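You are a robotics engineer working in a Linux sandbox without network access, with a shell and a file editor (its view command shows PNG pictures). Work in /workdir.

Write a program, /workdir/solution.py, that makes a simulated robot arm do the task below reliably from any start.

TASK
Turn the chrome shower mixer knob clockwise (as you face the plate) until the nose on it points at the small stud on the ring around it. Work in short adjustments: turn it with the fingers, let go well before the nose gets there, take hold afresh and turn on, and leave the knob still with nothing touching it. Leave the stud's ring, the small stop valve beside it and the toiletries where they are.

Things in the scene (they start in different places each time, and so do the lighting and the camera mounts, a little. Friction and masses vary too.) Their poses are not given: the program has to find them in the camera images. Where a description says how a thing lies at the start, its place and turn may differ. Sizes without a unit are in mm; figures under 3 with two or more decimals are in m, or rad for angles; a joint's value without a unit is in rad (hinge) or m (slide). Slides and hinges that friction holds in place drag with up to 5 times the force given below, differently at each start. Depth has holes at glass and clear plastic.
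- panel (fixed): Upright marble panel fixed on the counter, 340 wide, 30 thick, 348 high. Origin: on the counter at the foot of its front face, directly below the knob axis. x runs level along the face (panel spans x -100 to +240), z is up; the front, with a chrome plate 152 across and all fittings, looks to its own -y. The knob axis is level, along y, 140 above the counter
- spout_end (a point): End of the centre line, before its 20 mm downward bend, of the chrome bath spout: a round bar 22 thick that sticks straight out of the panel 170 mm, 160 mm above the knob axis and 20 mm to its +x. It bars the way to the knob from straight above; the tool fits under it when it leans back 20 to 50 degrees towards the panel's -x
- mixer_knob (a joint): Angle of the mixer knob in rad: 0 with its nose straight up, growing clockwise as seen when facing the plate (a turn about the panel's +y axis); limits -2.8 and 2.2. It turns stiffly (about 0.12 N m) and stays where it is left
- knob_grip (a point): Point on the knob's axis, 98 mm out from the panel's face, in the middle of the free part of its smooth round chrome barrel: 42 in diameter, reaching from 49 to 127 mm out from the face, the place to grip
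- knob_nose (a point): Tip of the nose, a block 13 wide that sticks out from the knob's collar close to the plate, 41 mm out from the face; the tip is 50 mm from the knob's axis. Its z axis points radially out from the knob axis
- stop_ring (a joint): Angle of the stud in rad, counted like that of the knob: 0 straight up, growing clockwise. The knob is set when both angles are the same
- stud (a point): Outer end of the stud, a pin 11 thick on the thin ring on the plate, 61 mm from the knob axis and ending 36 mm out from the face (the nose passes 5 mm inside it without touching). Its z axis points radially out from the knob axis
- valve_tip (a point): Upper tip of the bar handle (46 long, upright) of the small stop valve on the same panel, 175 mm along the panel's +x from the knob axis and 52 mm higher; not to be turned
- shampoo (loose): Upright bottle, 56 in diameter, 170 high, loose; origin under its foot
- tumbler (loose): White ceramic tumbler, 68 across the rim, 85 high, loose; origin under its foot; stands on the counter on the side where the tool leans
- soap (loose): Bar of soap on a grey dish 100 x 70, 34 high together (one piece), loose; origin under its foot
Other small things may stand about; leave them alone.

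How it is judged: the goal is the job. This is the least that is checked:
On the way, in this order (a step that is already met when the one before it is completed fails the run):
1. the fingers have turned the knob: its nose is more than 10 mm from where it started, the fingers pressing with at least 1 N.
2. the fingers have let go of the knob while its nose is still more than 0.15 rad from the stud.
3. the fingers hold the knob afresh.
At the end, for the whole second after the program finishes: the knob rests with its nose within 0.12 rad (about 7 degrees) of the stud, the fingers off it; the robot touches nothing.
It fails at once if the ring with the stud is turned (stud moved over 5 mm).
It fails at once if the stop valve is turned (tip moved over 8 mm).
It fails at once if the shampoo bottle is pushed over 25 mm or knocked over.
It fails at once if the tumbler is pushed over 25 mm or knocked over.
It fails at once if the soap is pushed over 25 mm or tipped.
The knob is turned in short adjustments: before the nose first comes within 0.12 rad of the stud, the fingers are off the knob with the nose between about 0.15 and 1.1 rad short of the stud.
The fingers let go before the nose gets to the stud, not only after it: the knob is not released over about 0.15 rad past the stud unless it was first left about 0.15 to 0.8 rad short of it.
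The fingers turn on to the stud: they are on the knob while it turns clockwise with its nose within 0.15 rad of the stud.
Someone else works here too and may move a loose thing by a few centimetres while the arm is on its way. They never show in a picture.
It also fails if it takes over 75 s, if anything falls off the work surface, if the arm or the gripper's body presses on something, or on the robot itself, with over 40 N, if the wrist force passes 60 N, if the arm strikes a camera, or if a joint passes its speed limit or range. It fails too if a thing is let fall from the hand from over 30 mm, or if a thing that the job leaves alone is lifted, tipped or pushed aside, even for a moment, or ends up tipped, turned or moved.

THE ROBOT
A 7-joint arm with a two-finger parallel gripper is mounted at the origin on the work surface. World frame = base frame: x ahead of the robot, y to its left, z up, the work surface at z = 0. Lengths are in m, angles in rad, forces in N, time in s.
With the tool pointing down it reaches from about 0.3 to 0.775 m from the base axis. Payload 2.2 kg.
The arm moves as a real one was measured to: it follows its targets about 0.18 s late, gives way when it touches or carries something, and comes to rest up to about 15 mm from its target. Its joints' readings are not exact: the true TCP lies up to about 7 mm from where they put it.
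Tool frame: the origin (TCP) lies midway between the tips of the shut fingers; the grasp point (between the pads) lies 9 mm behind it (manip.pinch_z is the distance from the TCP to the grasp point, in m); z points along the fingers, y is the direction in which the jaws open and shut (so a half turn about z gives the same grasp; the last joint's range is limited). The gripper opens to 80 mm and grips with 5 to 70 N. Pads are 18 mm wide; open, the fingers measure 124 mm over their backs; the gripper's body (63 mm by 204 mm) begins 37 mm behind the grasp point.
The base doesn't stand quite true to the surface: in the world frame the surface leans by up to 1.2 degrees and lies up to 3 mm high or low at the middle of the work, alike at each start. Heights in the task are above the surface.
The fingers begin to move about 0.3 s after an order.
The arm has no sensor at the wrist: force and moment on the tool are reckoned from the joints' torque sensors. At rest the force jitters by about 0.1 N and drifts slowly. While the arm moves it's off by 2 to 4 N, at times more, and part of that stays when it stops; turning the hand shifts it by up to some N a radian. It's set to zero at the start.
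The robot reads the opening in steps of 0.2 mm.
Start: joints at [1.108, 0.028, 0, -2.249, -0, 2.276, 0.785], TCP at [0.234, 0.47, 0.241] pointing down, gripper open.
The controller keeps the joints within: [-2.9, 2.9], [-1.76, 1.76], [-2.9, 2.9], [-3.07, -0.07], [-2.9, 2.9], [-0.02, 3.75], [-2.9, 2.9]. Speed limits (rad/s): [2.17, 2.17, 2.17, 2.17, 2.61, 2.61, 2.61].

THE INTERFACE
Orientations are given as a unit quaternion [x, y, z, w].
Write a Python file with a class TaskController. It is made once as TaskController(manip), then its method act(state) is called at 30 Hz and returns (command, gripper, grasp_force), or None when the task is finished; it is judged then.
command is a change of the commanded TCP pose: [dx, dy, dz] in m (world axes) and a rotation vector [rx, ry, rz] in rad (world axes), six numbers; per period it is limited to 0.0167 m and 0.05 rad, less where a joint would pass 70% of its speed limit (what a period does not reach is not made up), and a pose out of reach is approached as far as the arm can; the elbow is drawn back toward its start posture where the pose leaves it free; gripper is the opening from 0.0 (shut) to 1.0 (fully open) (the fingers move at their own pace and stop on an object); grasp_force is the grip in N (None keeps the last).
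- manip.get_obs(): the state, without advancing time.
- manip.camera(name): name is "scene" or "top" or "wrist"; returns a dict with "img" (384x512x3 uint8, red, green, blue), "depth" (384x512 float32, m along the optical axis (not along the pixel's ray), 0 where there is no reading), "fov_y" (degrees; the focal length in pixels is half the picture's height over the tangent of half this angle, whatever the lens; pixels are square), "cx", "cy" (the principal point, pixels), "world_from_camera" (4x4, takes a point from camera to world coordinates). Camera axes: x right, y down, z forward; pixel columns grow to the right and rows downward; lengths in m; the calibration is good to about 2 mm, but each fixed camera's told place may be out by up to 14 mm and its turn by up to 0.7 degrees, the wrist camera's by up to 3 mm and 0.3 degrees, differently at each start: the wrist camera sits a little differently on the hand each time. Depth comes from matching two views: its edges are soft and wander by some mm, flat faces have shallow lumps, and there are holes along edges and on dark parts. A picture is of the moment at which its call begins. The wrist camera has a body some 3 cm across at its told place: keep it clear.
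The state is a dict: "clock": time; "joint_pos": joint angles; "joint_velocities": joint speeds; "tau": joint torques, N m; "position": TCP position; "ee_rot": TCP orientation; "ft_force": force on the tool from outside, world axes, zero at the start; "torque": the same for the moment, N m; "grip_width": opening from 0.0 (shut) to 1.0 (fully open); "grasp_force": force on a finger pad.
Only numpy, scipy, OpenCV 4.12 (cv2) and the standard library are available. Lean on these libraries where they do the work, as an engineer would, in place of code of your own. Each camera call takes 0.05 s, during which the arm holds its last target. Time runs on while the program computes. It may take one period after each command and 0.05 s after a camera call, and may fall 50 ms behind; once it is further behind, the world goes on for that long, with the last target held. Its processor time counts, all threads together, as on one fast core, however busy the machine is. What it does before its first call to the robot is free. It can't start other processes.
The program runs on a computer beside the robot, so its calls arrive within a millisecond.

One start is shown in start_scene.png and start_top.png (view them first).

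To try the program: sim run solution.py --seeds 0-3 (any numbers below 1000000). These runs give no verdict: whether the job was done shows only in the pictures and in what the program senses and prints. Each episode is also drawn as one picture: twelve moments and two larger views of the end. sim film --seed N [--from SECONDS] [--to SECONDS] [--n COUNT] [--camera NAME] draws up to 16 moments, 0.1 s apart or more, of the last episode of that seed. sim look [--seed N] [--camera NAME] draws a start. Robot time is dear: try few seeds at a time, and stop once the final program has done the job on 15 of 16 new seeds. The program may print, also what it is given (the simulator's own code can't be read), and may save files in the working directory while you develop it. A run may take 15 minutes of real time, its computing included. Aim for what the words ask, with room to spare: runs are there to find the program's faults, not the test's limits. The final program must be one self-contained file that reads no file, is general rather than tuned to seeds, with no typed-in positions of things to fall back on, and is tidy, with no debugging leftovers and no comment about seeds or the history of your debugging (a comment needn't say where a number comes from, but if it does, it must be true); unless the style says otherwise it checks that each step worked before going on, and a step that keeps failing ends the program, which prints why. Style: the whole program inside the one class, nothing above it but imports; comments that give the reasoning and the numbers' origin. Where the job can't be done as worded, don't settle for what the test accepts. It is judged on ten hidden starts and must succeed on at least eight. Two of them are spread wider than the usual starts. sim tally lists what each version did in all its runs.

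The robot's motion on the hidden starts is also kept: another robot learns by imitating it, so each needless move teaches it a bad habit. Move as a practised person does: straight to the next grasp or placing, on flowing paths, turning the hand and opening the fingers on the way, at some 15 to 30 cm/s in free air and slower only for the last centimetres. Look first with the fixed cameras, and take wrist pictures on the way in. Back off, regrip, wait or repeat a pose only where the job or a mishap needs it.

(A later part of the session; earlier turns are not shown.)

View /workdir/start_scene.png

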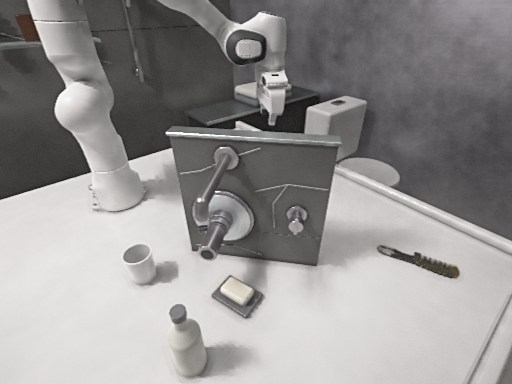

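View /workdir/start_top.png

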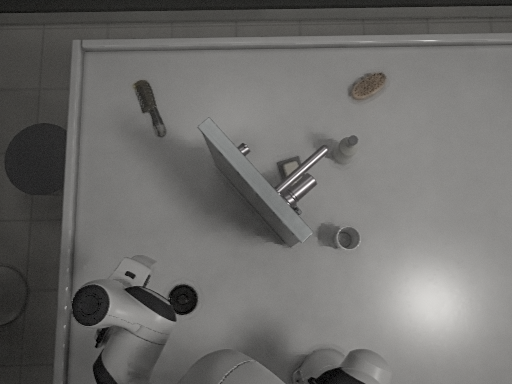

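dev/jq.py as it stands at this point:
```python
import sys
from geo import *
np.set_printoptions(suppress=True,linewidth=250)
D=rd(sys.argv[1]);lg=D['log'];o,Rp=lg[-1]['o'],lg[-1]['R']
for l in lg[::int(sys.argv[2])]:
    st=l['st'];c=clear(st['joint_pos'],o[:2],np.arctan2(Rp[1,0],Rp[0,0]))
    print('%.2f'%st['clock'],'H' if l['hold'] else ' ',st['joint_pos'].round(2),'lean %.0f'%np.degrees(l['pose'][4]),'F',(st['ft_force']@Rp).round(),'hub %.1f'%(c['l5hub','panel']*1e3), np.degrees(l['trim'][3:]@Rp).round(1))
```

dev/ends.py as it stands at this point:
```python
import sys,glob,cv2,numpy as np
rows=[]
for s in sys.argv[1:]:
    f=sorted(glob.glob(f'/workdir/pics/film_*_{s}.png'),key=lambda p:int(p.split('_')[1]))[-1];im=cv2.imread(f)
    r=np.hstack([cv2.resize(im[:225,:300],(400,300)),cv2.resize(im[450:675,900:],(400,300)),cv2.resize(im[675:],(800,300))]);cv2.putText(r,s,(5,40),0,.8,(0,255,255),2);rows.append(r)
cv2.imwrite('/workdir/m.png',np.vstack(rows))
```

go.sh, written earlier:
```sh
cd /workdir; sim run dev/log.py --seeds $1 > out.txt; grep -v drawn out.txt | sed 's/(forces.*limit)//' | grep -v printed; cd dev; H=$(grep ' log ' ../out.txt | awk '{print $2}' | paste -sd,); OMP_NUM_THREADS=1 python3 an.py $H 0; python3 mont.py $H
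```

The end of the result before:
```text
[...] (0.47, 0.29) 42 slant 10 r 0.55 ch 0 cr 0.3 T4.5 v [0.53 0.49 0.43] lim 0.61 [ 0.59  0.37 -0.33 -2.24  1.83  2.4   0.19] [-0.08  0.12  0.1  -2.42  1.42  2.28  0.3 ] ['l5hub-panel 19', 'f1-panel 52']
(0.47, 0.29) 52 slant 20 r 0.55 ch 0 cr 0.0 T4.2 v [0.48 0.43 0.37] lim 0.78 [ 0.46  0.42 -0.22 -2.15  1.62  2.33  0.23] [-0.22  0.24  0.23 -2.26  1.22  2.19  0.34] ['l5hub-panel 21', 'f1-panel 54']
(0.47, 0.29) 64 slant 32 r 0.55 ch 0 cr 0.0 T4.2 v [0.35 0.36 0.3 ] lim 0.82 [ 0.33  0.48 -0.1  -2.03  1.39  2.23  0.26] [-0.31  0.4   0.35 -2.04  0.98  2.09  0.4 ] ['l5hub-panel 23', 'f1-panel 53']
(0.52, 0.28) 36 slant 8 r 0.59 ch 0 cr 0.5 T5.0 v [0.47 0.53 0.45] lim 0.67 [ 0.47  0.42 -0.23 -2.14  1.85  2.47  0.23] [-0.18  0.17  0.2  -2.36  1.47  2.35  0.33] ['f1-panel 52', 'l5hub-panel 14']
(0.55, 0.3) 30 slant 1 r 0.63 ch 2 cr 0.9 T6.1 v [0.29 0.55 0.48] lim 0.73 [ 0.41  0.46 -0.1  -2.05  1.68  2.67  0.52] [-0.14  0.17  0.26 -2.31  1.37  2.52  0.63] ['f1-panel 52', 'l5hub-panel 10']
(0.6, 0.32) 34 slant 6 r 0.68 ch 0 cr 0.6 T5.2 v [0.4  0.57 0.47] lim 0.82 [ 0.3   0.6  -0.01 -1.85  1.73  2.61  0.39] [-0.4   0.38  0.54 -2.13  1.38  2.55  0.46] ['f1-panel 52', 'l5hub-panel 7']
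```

```bash
cd /workdir && bash dev/go.sh 112; cd dev; H=$(grep ' log ' ../out.txt | awk '{print $2}'); OMP_NUM_THREADS=1 python3 jq.py $H 30; ls -t ../pics | head -1
```

```text
seed 112: ran (27.97 s)
  peaks : {'wrist_N': 8.2, 'joint_speed': 0.49}
    log 48254
    look 4.27 None [1.798] 2 [400.9 208.2 135.6]
    look 4.78 None [1.787] 2 [399.2 209.2 134.8]
    look 5.17 None [1.788] 2 [397.9 210.3 135.1]
    look 5.78 None [1.783] 2 [396.4 211.8 136. ]
    look 26.57 None [-0.002] 2 [395.9 210.9 134.9]
    Knob set: the nose is 0.002 rad from the stud.
1 run
48254 o [0.398 0.213 0.137] yaw 40 maxdt 0.133 maxF 10 maxtrim [0.011 0.008 0.01  0.031 0.033 0.016]
   [7.5s d8.3 l-0.0 a42.1 ..8.6s d8.0 l1.1 a27.3 [10.2s d8.3 l0.1 a41.8 ..11.3s d8.0 l1.1 a27.0 [12.9s d6.5 l0.2 a41.9 ..14.0s d6.2 l1.1 a27.2 [15.6s d6.1 l0.2 a41.9 ..16.6s d5.8 l1.1 a27.3 [18.2s d5.7 l0.1 a41.8 ..19.3s d5.5 l1.0 a27.4 [20.8s d7.8 l0.1 a41.8 ..21.9s d7.6 l1.1 a27.5 [23.5s d7.3 l0.1 a41.8 ..24.6s d7.1 l1.1 a27.7
   ['hand-barrel 2.8@11.8', 'hand-spout 3.2@18.9', 'finger-barrel 9.7@25.5', 'cam-cap 14.0@25.5', 'l5hub-spout 21.6@8.8', 'l6-panel 22.8@14.5', 'l5hub-panel 24.3@8.8', 'l7-spout 26.9@11.5']
0.00   [ 1.11  0.03  0.   -2.25 -0.    2.28  0.79] lean -0 F [0. 0. 0.] hub 230.8 [-0.  0. -0.]
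1.10   [ 1.08 -0.08 -0.02 -2.19  0.    2.09  1.09] lean 1 F [-0. -1.  1.] hub 245.6 [ 0.5  0.4 -0.5]
2.10   [ 0.97 -0.18 -0.09 -2.12  0.09  1.87  1.43] lean 4 F [-0. -2.  0.] hub 247.7 [ 1.1  0.3 -0.4]
3.10   [ 0.73 -0.34 -0.26 -2.18  0.24  1.8   1.63] lean 14 F [-0. -3.  1.] hub 240.7 [ 1.1  0.3 -0.4]
4.10   [ 0.5  -0.48 -0.49 -2.48  0.41  2.07  1.38] lean 30 F [-0. -2.  3.] hub 208.1 [ 0.4 -2.2  0.8]
5.25   [ 0.56 -0.32 -0.68 -2.69  0.9   2.43  0.71] lean 41 F [ 2. -1.  1.] hub 144.2 [-0.9 -0.8  0.5]
6.30   [ 0.63  0.07 -0.5  -2.57  1.58  2.5   0.27] lean 42 F [ 1. -3.  2.] hub 58.6 [-1.5 -0.6  0. ]
7.30 H [ 0.49  0.16 -0.31 -2.51  1.67  2.51  0.22] lean 42 F [ 2. -2.  2.] hub 53.3 [-1.3 -1.3 -0.3]
8.30   [ 0.43  0.15 -0.2  -2.49  1.27  2.63  0.67] lean 26 F [-1. -0.  2.] hub 28.0 [-1.3 -0.6 -0.3]
9.30   [ 0.31  0.15 -0.11 -2.5   1.51  2.6   0.42] lean 42 F [ 1. -1.  1.] hub 41.5 [-0.6 -0.7  0.7]
10.30 H [ 0.24  0.15 -0.06 -2.51  1.65  2.55  0.23] lean 40 F [ 3. -1. -1.] hub 52.7 [-0.3 -1.7  0.2]
11.30   [ 0.25  0.15 -0.02 -2.49  1.18  2.64  0.75] lean 26 F [ 3. -2.  0.] hub 26.8 [-0.3  0.2  0.2]
12.30 H [ 0.18  0.15  0.   -2.51  1.61  2.57  0.26] lean 42 F [ 0. -1. -0.] hub 51.5 [-0.7 -1.2  0.6]
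13.30 H [ 0.17  0.15  0.02 -2.51  1.58  2.58  0.3 ] lean 32 F [ 8. -4. -2.] hub 47.8 [-0.4 -0.3  0.2]
14.30   [ 0.2   0.15  0.03 -2.49  1.16  2.65  0.76] lean 32 F [ 3. -2.  3.] hub 25.3 [-0.4 -0.1 -0.1]
15.30 H [ 0.15  0.15  0.04 -2.51  1.63  2.57  0.24] lean 42 F [ 1. -1.  1.] hub 50.8 [-0.5 -1.7  0.3]
16.30   [ 0.17  0.14  0.05 -2.49  1.26  2.64  0.66] lean 26 F [ 4. -2.  1.] hub 30.0 [-0.4 -0.4  0.2]
17.30   [ 0.16  0.14  0.06 -2.51  1.47  2.64  0.45] lean 41 F [ 0. -1.  2.] hub 36.5 [-0.8 -0.6  0.7]
18.30 H [ 0.13  0.14  0.06 -2.51  1.64  2.57  0.23] lean 41 F [-1. -2.  1.] hub 50.9 [-0.3 -1.6  0.3]
19.30   [ 0.16  0.14  0.06 -2.49  1.17  2.65  0.75] lean 26 F [ 2. -2.  1.] hub 26.1 [-0.3  0.4  0.3]
20.30 H [ 0.12  0.15  0.07 -2.51  1.61  2.58  0.25] lean 42 F [ 2. -2.  2.] hub 50.8 [-0.5 -0.9  0.6]
21.30 H [ 0.12  0.15  0.08 -2.5   1.53  2.59  0.35] lean 30 F [4. 0. 4.] hub 46.3 [-0.4  0.   0.2]
22.30   [ 0.15  0.15  0.08 -2.49  1.21  2.65  0.72] lean 34 F [ 1. -1. -1.] hub 27.2 [-0.6 -0.2 -0. ]
23.30 H [ 0.11  0.15  0.08 -2.51  1.63  2.57  0.23] lean 42 F [ 1. -2.  1.] hub 51.1 [-0.4 -1.7  0.2]
24.30   [ 0.15  0.15  0.08 -2.49  1.22  2.65  0.7 ] lean 27 F [ 4. -3.  1.] hub 28.1 [-0.4 -0.4  0.2]
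25.30   [ 0.13  0.15  0.08 -2.51  1.49  2.63  0.42] lean 41 F [ 1. -0. -1.] hub 41.2 [-0.7 -0.9  0.7]
26.30   [-0.01 -0.09 -0.06 -2.65  1.27  2.35  0.39] lean 42 F [ 0.  1. -0.] hub 117.2 [ 0.6 -0.2 -0.2]
film_59_112.png
```

```bash
cd /workdir && sim run solution.py --seeds 200-203 | sed 's/(forces.*limit)//' | grep -v -e printed -e drawn; python3 dev/ends.py 200 201 202 203
```

View /workdir/m.png

```text
seed 200: ran (20.93 s)
  peaks : {'wrist_N': 10.41, 'joint_speed': 0.45}
    Knob set: the nose is 0.010 rad from the stud.
seed 201: ran (17.0 s)
  peaks : {'wrist_N': 6.18, 'joint_speed': 0.38}
    Knob set: the nose is 0.018 rad from the stud.
seed 202: ran (19.93 s)
  peaks : {'wrist_N': 10.55, 'joint_speed': 0.44}
    Knob set: the nose is 0.003 rad from the stud.
seed 203: ran (20.77 s)
  peaks : {'wrist_N': 12.62, 'joint_speed': 0.51}
    Knob set: the nose is 0.001 rad from the stud.
4 run
```

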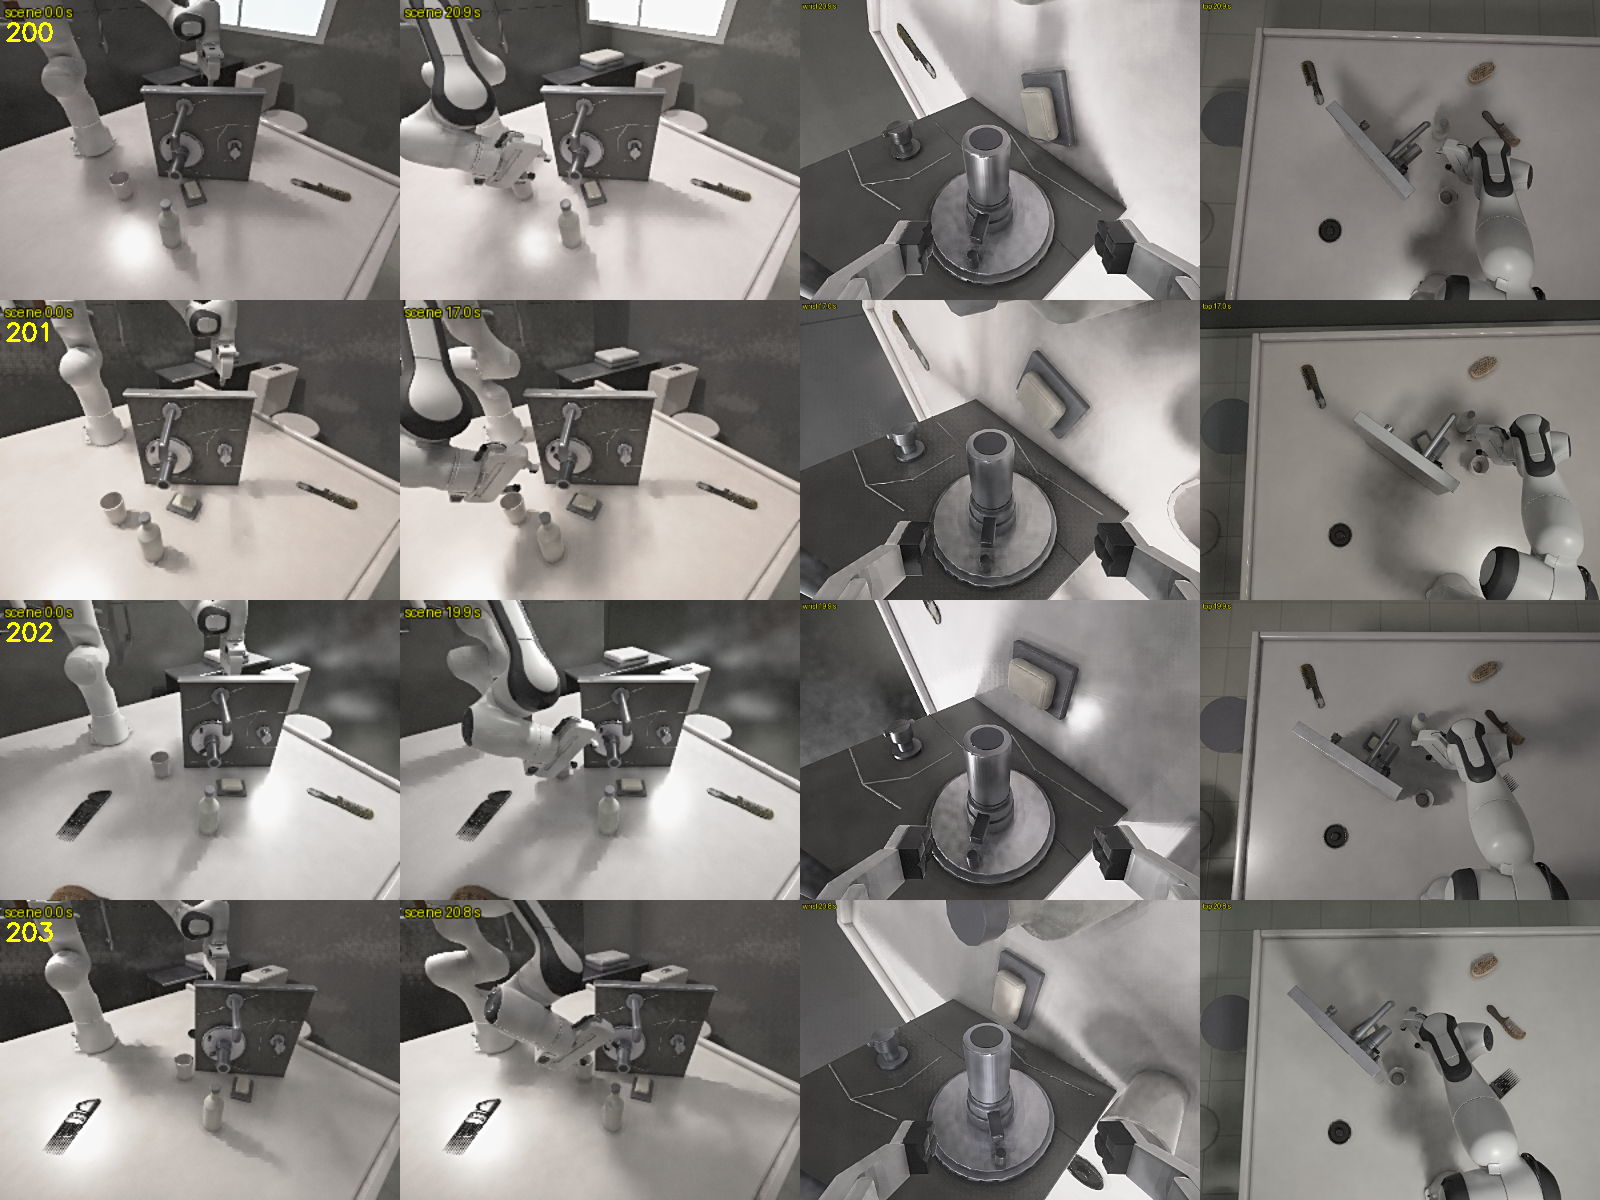

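```bash
cd /workdir && sim run solution.py --seeds 204-209 | sed 's/(forces.*limit)//' | grep -v -e printed -e drawn; python3 dev/ends.py 204 205 206 207 208 209
```

View /workdir/m.png

```text
seed 204: ran (20.33 s)
  peaks : {'wrist_N': 6.52, 'joint_speed': 0.41}
    Knob set: the nose is 0.029 rad from the stud.
seed 205: ran (19.03 s)
  peaks : {'wrist_N': 5.98, 'joint_speed': 0.43}
    Knob set: the nose is 0.019 rad from the stud.
seed 206: ran (17.2 s)
  peaks : {'wrist_N': 4.06, 'joint_speed': 0.44}
    Knob set: the nose is 0.037 rad from the stud.
seed 207: ran (23.37 s)
  peaks : {'wrist_N': 5.91, 'joint_speed': 0.36}
    Knob set: the nose is 0.019 rad from the stud.
seed 208: ran (16.2 s)
  peaks : {'wrist_N': 10.28, 'joint_speed': 0.49}
    Knob set: the nose is 0.026 rad from the stud.
seed 209: ran (20.83 s)
  peaks : {'wrist_N': 9.93, 'joint_speed': 0.46}
    Knob set: the nose is 0.004 rad from the stud.
6 run
```

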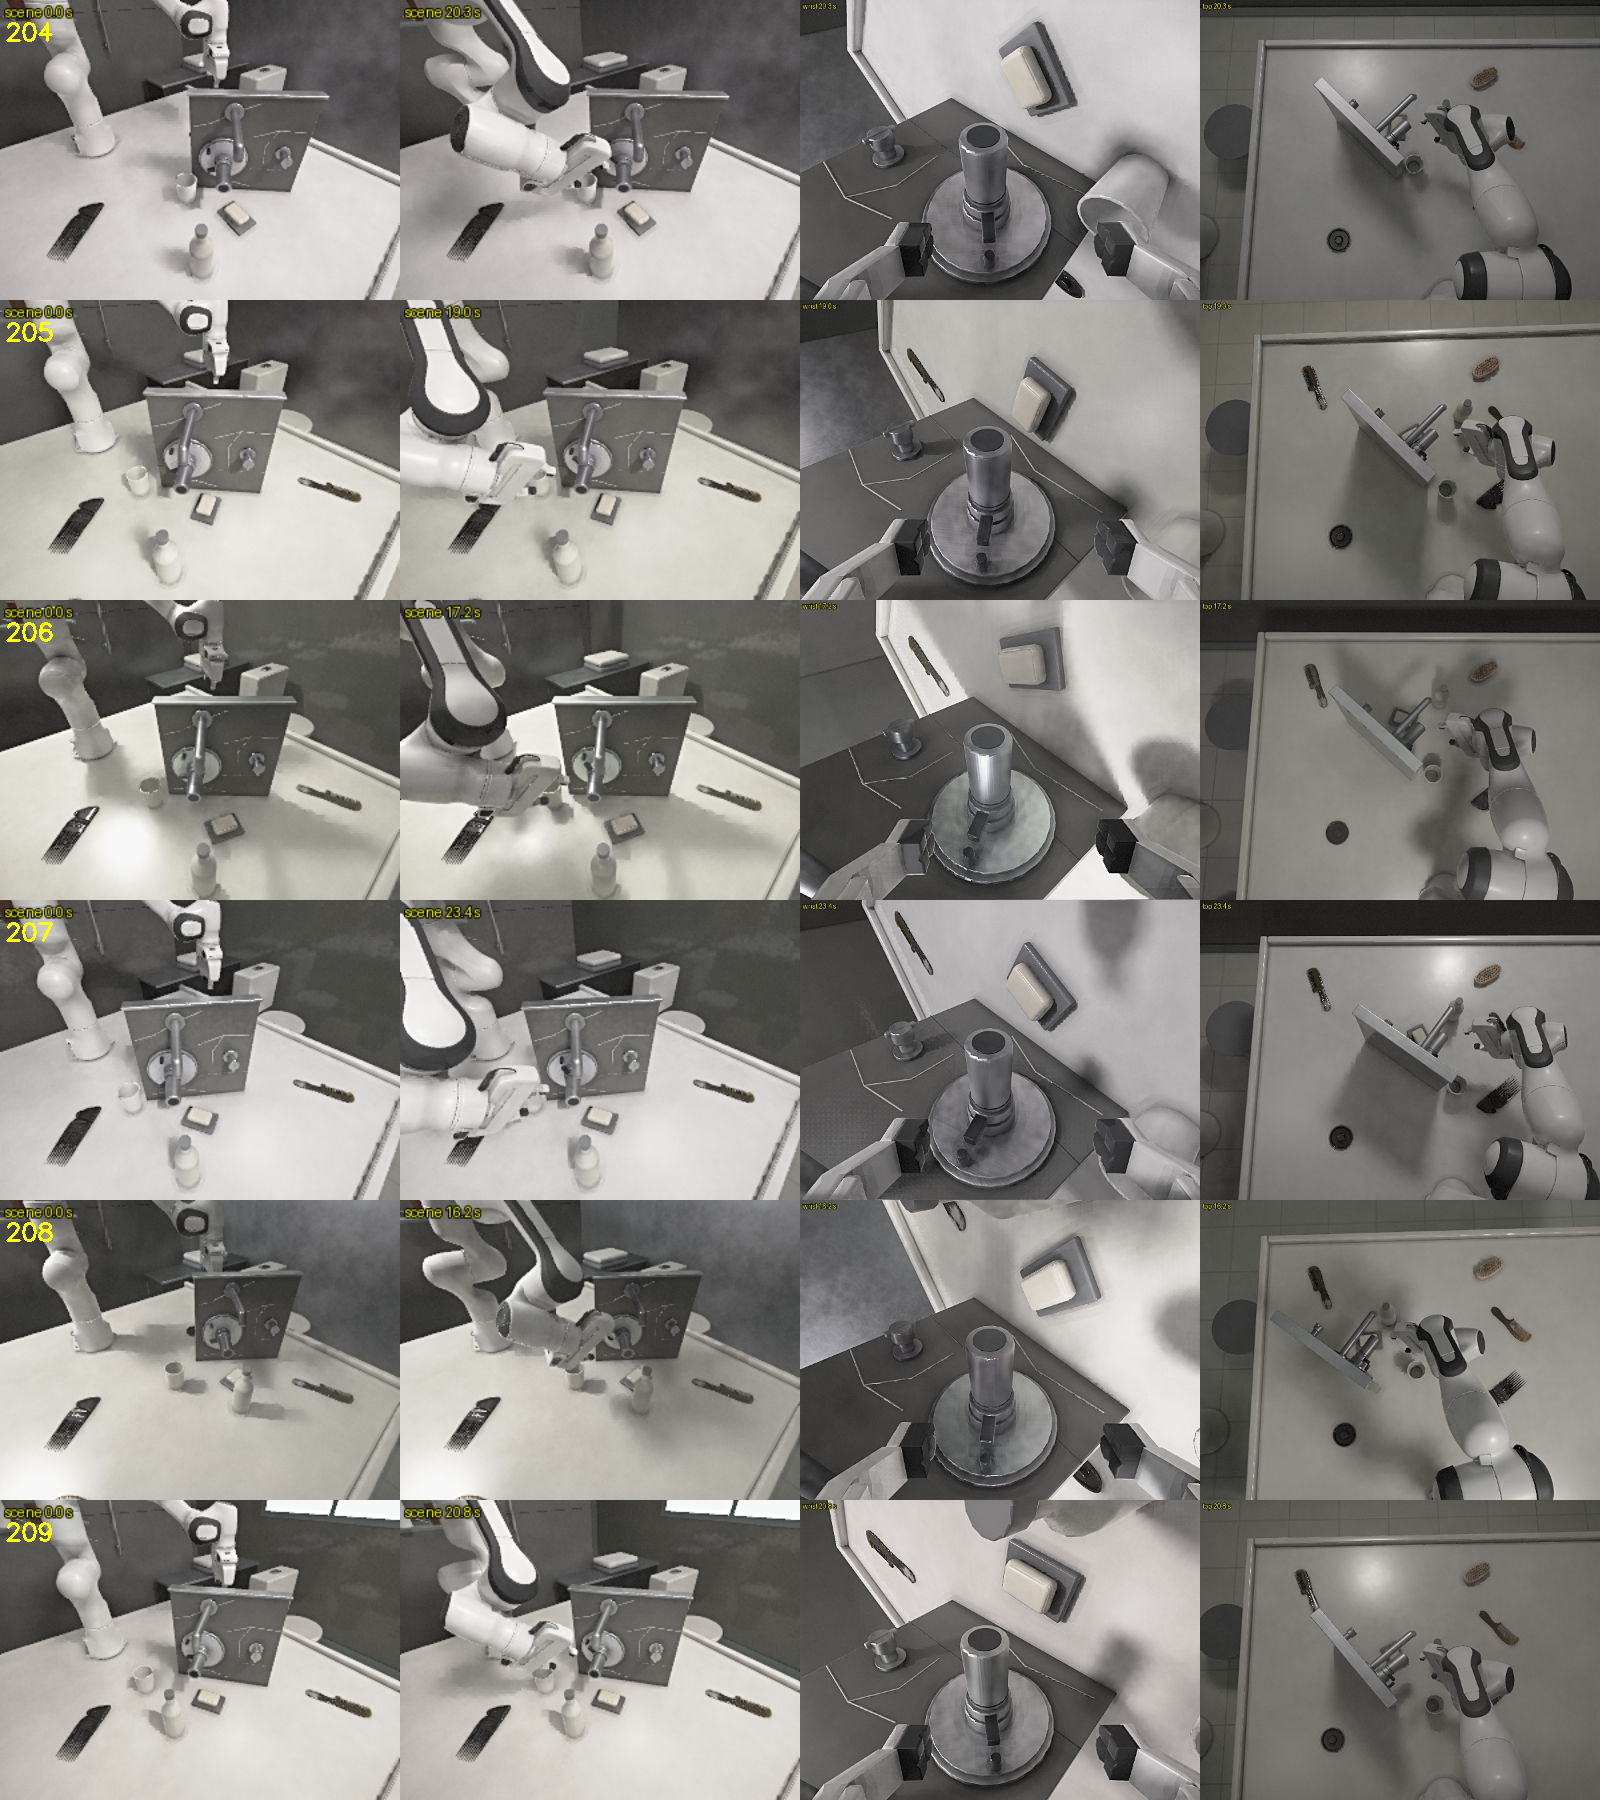

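```bash
cd /workdir && sim run solution.py --seeds 210-215 | sed 's/(forces.*limit)//' | grep -v -e printed -e drawn; python3 dev/ends.py 210 211 212 213 214 215; sim tally | tail -4; diff dev/solution_v14.py solution.py
```

View /workdir/m.png

```text
seed 210: ran (21.5 s)
  peaks : {'wrist_N': 6.48, 'joint_speed': 0.37}
    Knob set: the nose is 0.012 rad from the stud.
seed 211: ran (26.6 s)
  peaks : {'wrist_N': 7.09, 'joint_speed': 0.39}
    Knob set: the nose is 0.022 rad from the stud.
seed 212: ran (20.77 s)
  peaks : {'wrist_N': 5.33, 'joint_speed': 0.35}
    Knob set: the nose is 0.020 rad from the stud.
seed 213: ran (23.0 s)
  peaks : {'wrist_N': 8.26, 'joint_speed': 0.41}
    Knob set: the nose is 0.025 rad from the stud.
seed 214: ran (26.23 s)
  peaks : {'wrist_N': 8.7, 'joint_speed': 0.35}
    Knob set: the nose is 0.008 rad from the stud.
seed 215: ran (15.87 s)
  peaks : {'wrist_N': 6.5, 'joint_speed': 0.36}
    Knob set: the nose is 0.017 rad from the stud.
6 run
version 12, dev/log.py: 12 runs, on seeds 3-8,100,112; peak wrist force 36 N, highest fall 0 mm, largest shift of a thing to be left alone 0 mm
version 13, dev/inj.py: 3 runs, on seeds 5,9,11; peak wrist force 10 N, highest fall 0 mm, largest shift of a thing to be left alone 0 mm
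version 14, solution.py: 16 runs, on seeds 100-115; peak wrist force 36 N, highest fall 0 mm, largest shift of a thing to be left alone 0 mm
version 15, solution.py as it stands: 16 runs, on seeds 200-215; peak wrist force 13 N, highest fall 0 mm, largest shift of a thing to be left alone 0 mm
68c68
<         self.front_speed = self.SPEED   # speed in front of the panel
---
>         self.cramped = 0.0              # 0 if the arm has room at the panel, up to 1
94c94
<         self.mind_the_wrist()
---
>         self.mind_the_arm()
112,113c112,113
<     def mind_the_wrist(self):
<         """Slows the way in, and leans less, if the panel's face runs nearly towards the base.
---
>     def mind_the_arm(self):
>         """Judges how cramped the arm will be at this panel, and leans less if it is.
115,116c115,118
<         The hand then comes in almost in line with the forearm, where the wrist's joints have to
<         swing fast and far. The angles are from trials on a kinematic model of the arm.
---
>         If the panel's face runs nearly towards the base, the hand comes in almost in line with
>         the forearm, where the wrist's joints have to swing fast and far. If the wrist comes near
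>         the base, a fast way in throws the elbow over to the far side. The limits are from trials
>         on a kinematic model of the arm.
120,121c122,125
<         self.front_speed = np.interp(slant, [0, 15], [0.15, self.SPEED])
<         if slant < 5:
---
>         wrist = origin + turn.apply([-0.16, -0.17, 0])  # seen from above, in the first stance
>         self.cramped = max(np.interp(slant, [0, 15], [1, 0]),
>                            np.interp(np.hypot(*wrist[:2]), [0.39, 0.45], [1, 0]))
>         if self.cramped > 0.65:
191c195,196
<         face, and takes up its yaw, tilt and lean as it goes.
---
>         face, and takes up its yaw, tilt and lean as it goes. A cramped arm crosses further along
>         the panel, away from the base.
194c199
<         over = np.r_[-0.07, 0.09, 0.30, 0.25 * yaw, np.radians([4, 14])]
---
>         over = np.r_[-0.07 + 0.10 * self.cramped, 0.09, 0.30, 0.25 * yaw, np.radians([4, 14])]
196c201
<         front = np.r_[-0.15, -0.16, 0.27, 0, np.radians(24), self.LOOK_TILT]
---
>         front = np.r_[-0.15 + 0.06 * self.cramped, -0.16, 0.27, 0, np.radians(24), self.LOOK_TILT]
227a233
>         in_front = self.SPEED - 0.14 * self.cramped  # speed in front of the panel
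231c237
<                                   [0.09, self.front_speed, self.front_speed, self.SPEED])
---
>                                   [0.09, in_front, in_front, self.SPEED])
```

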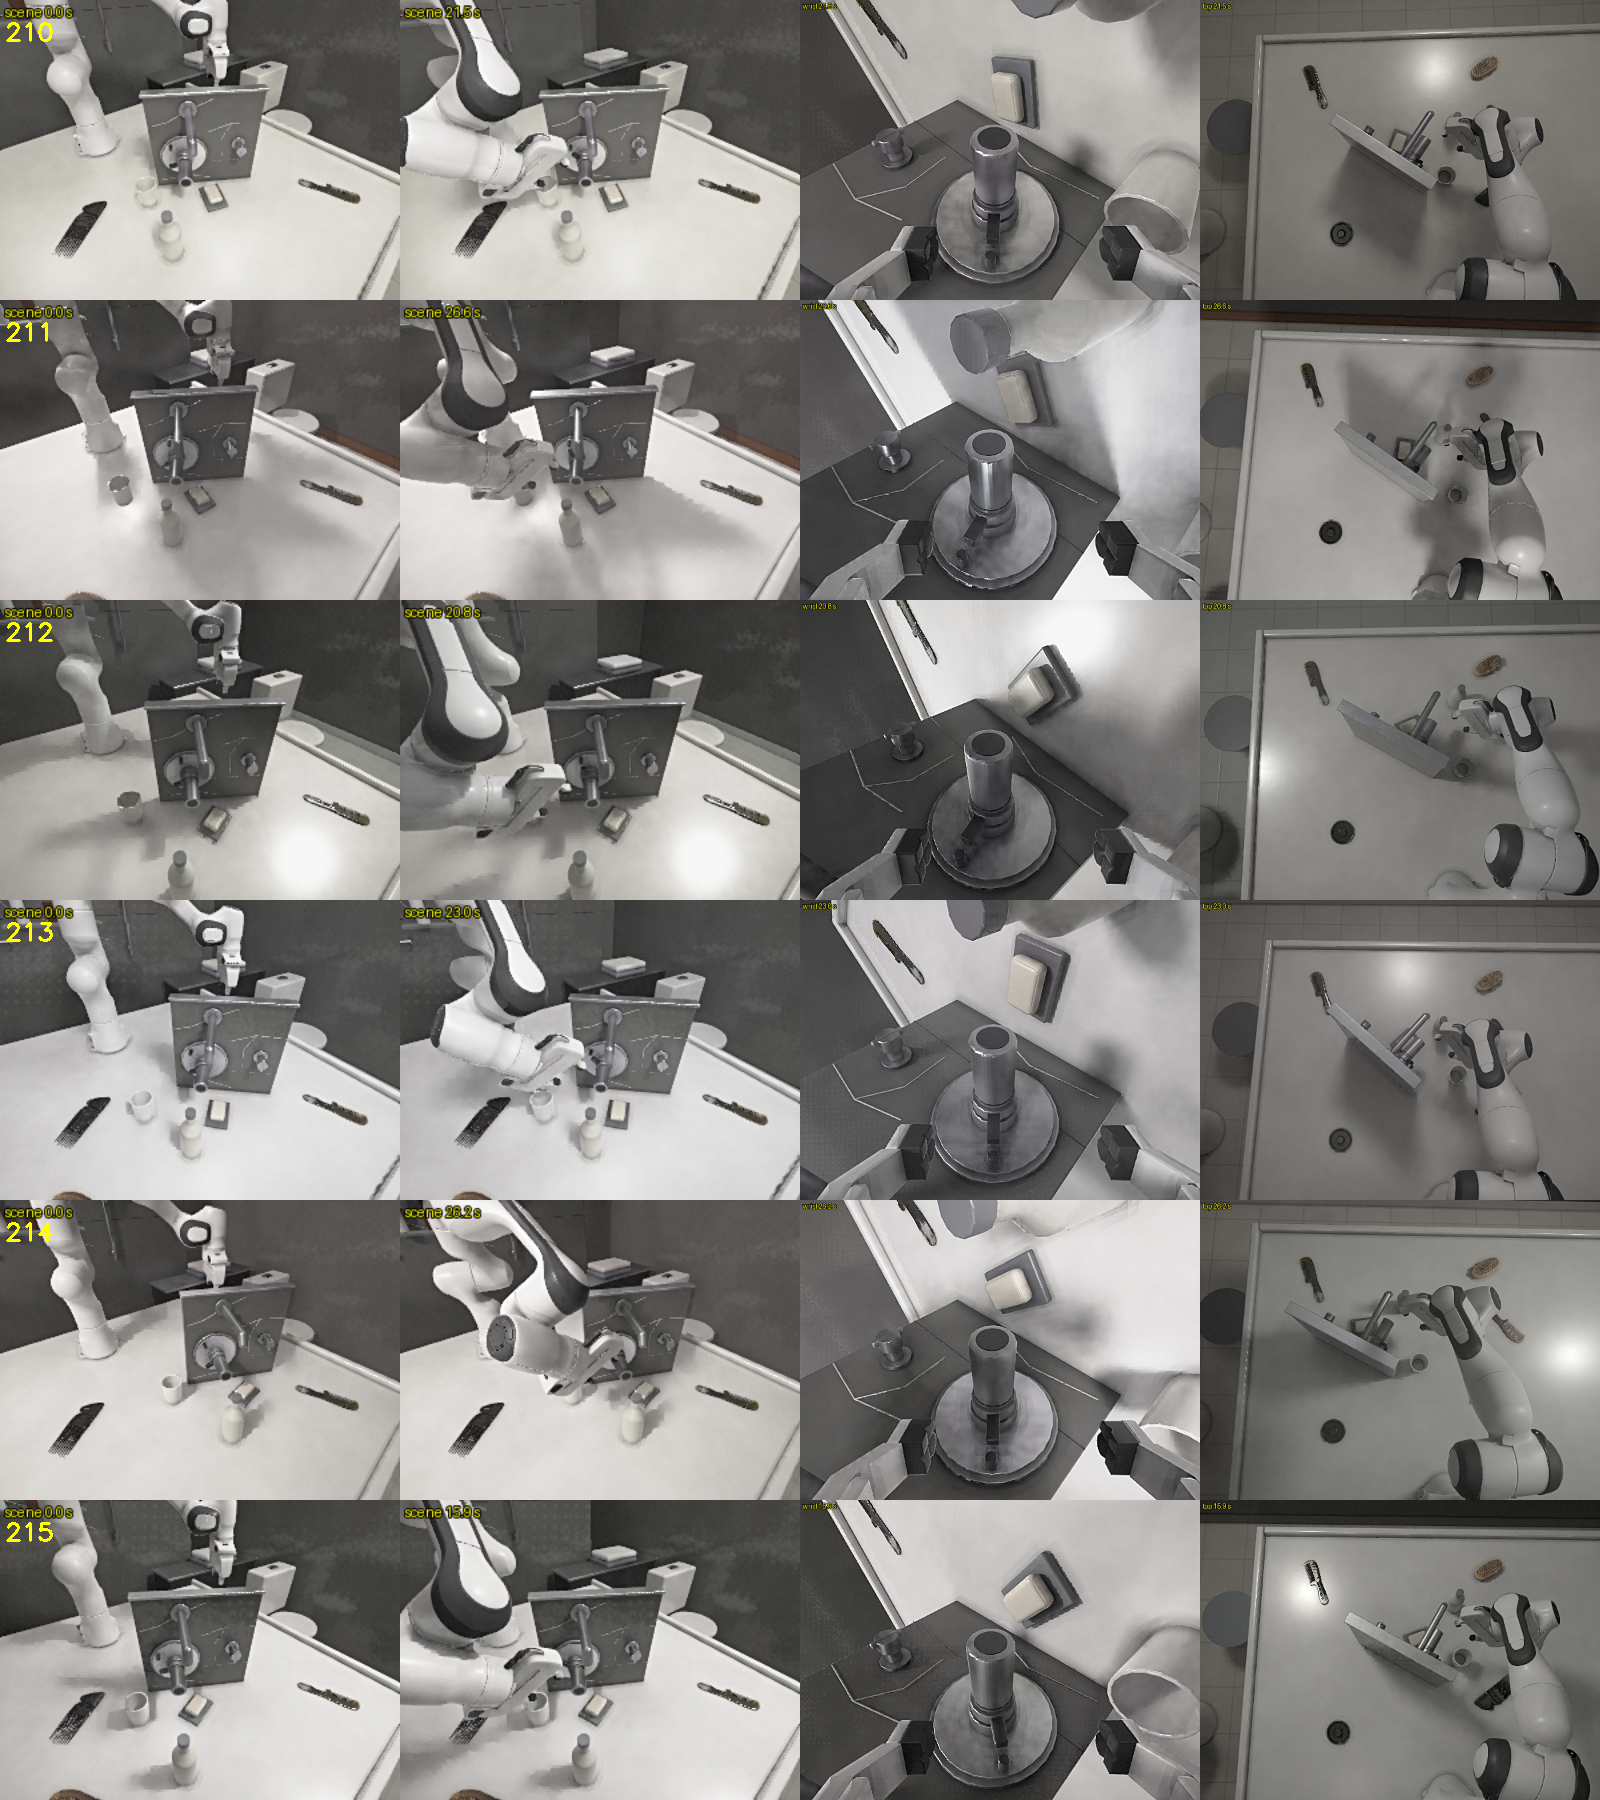

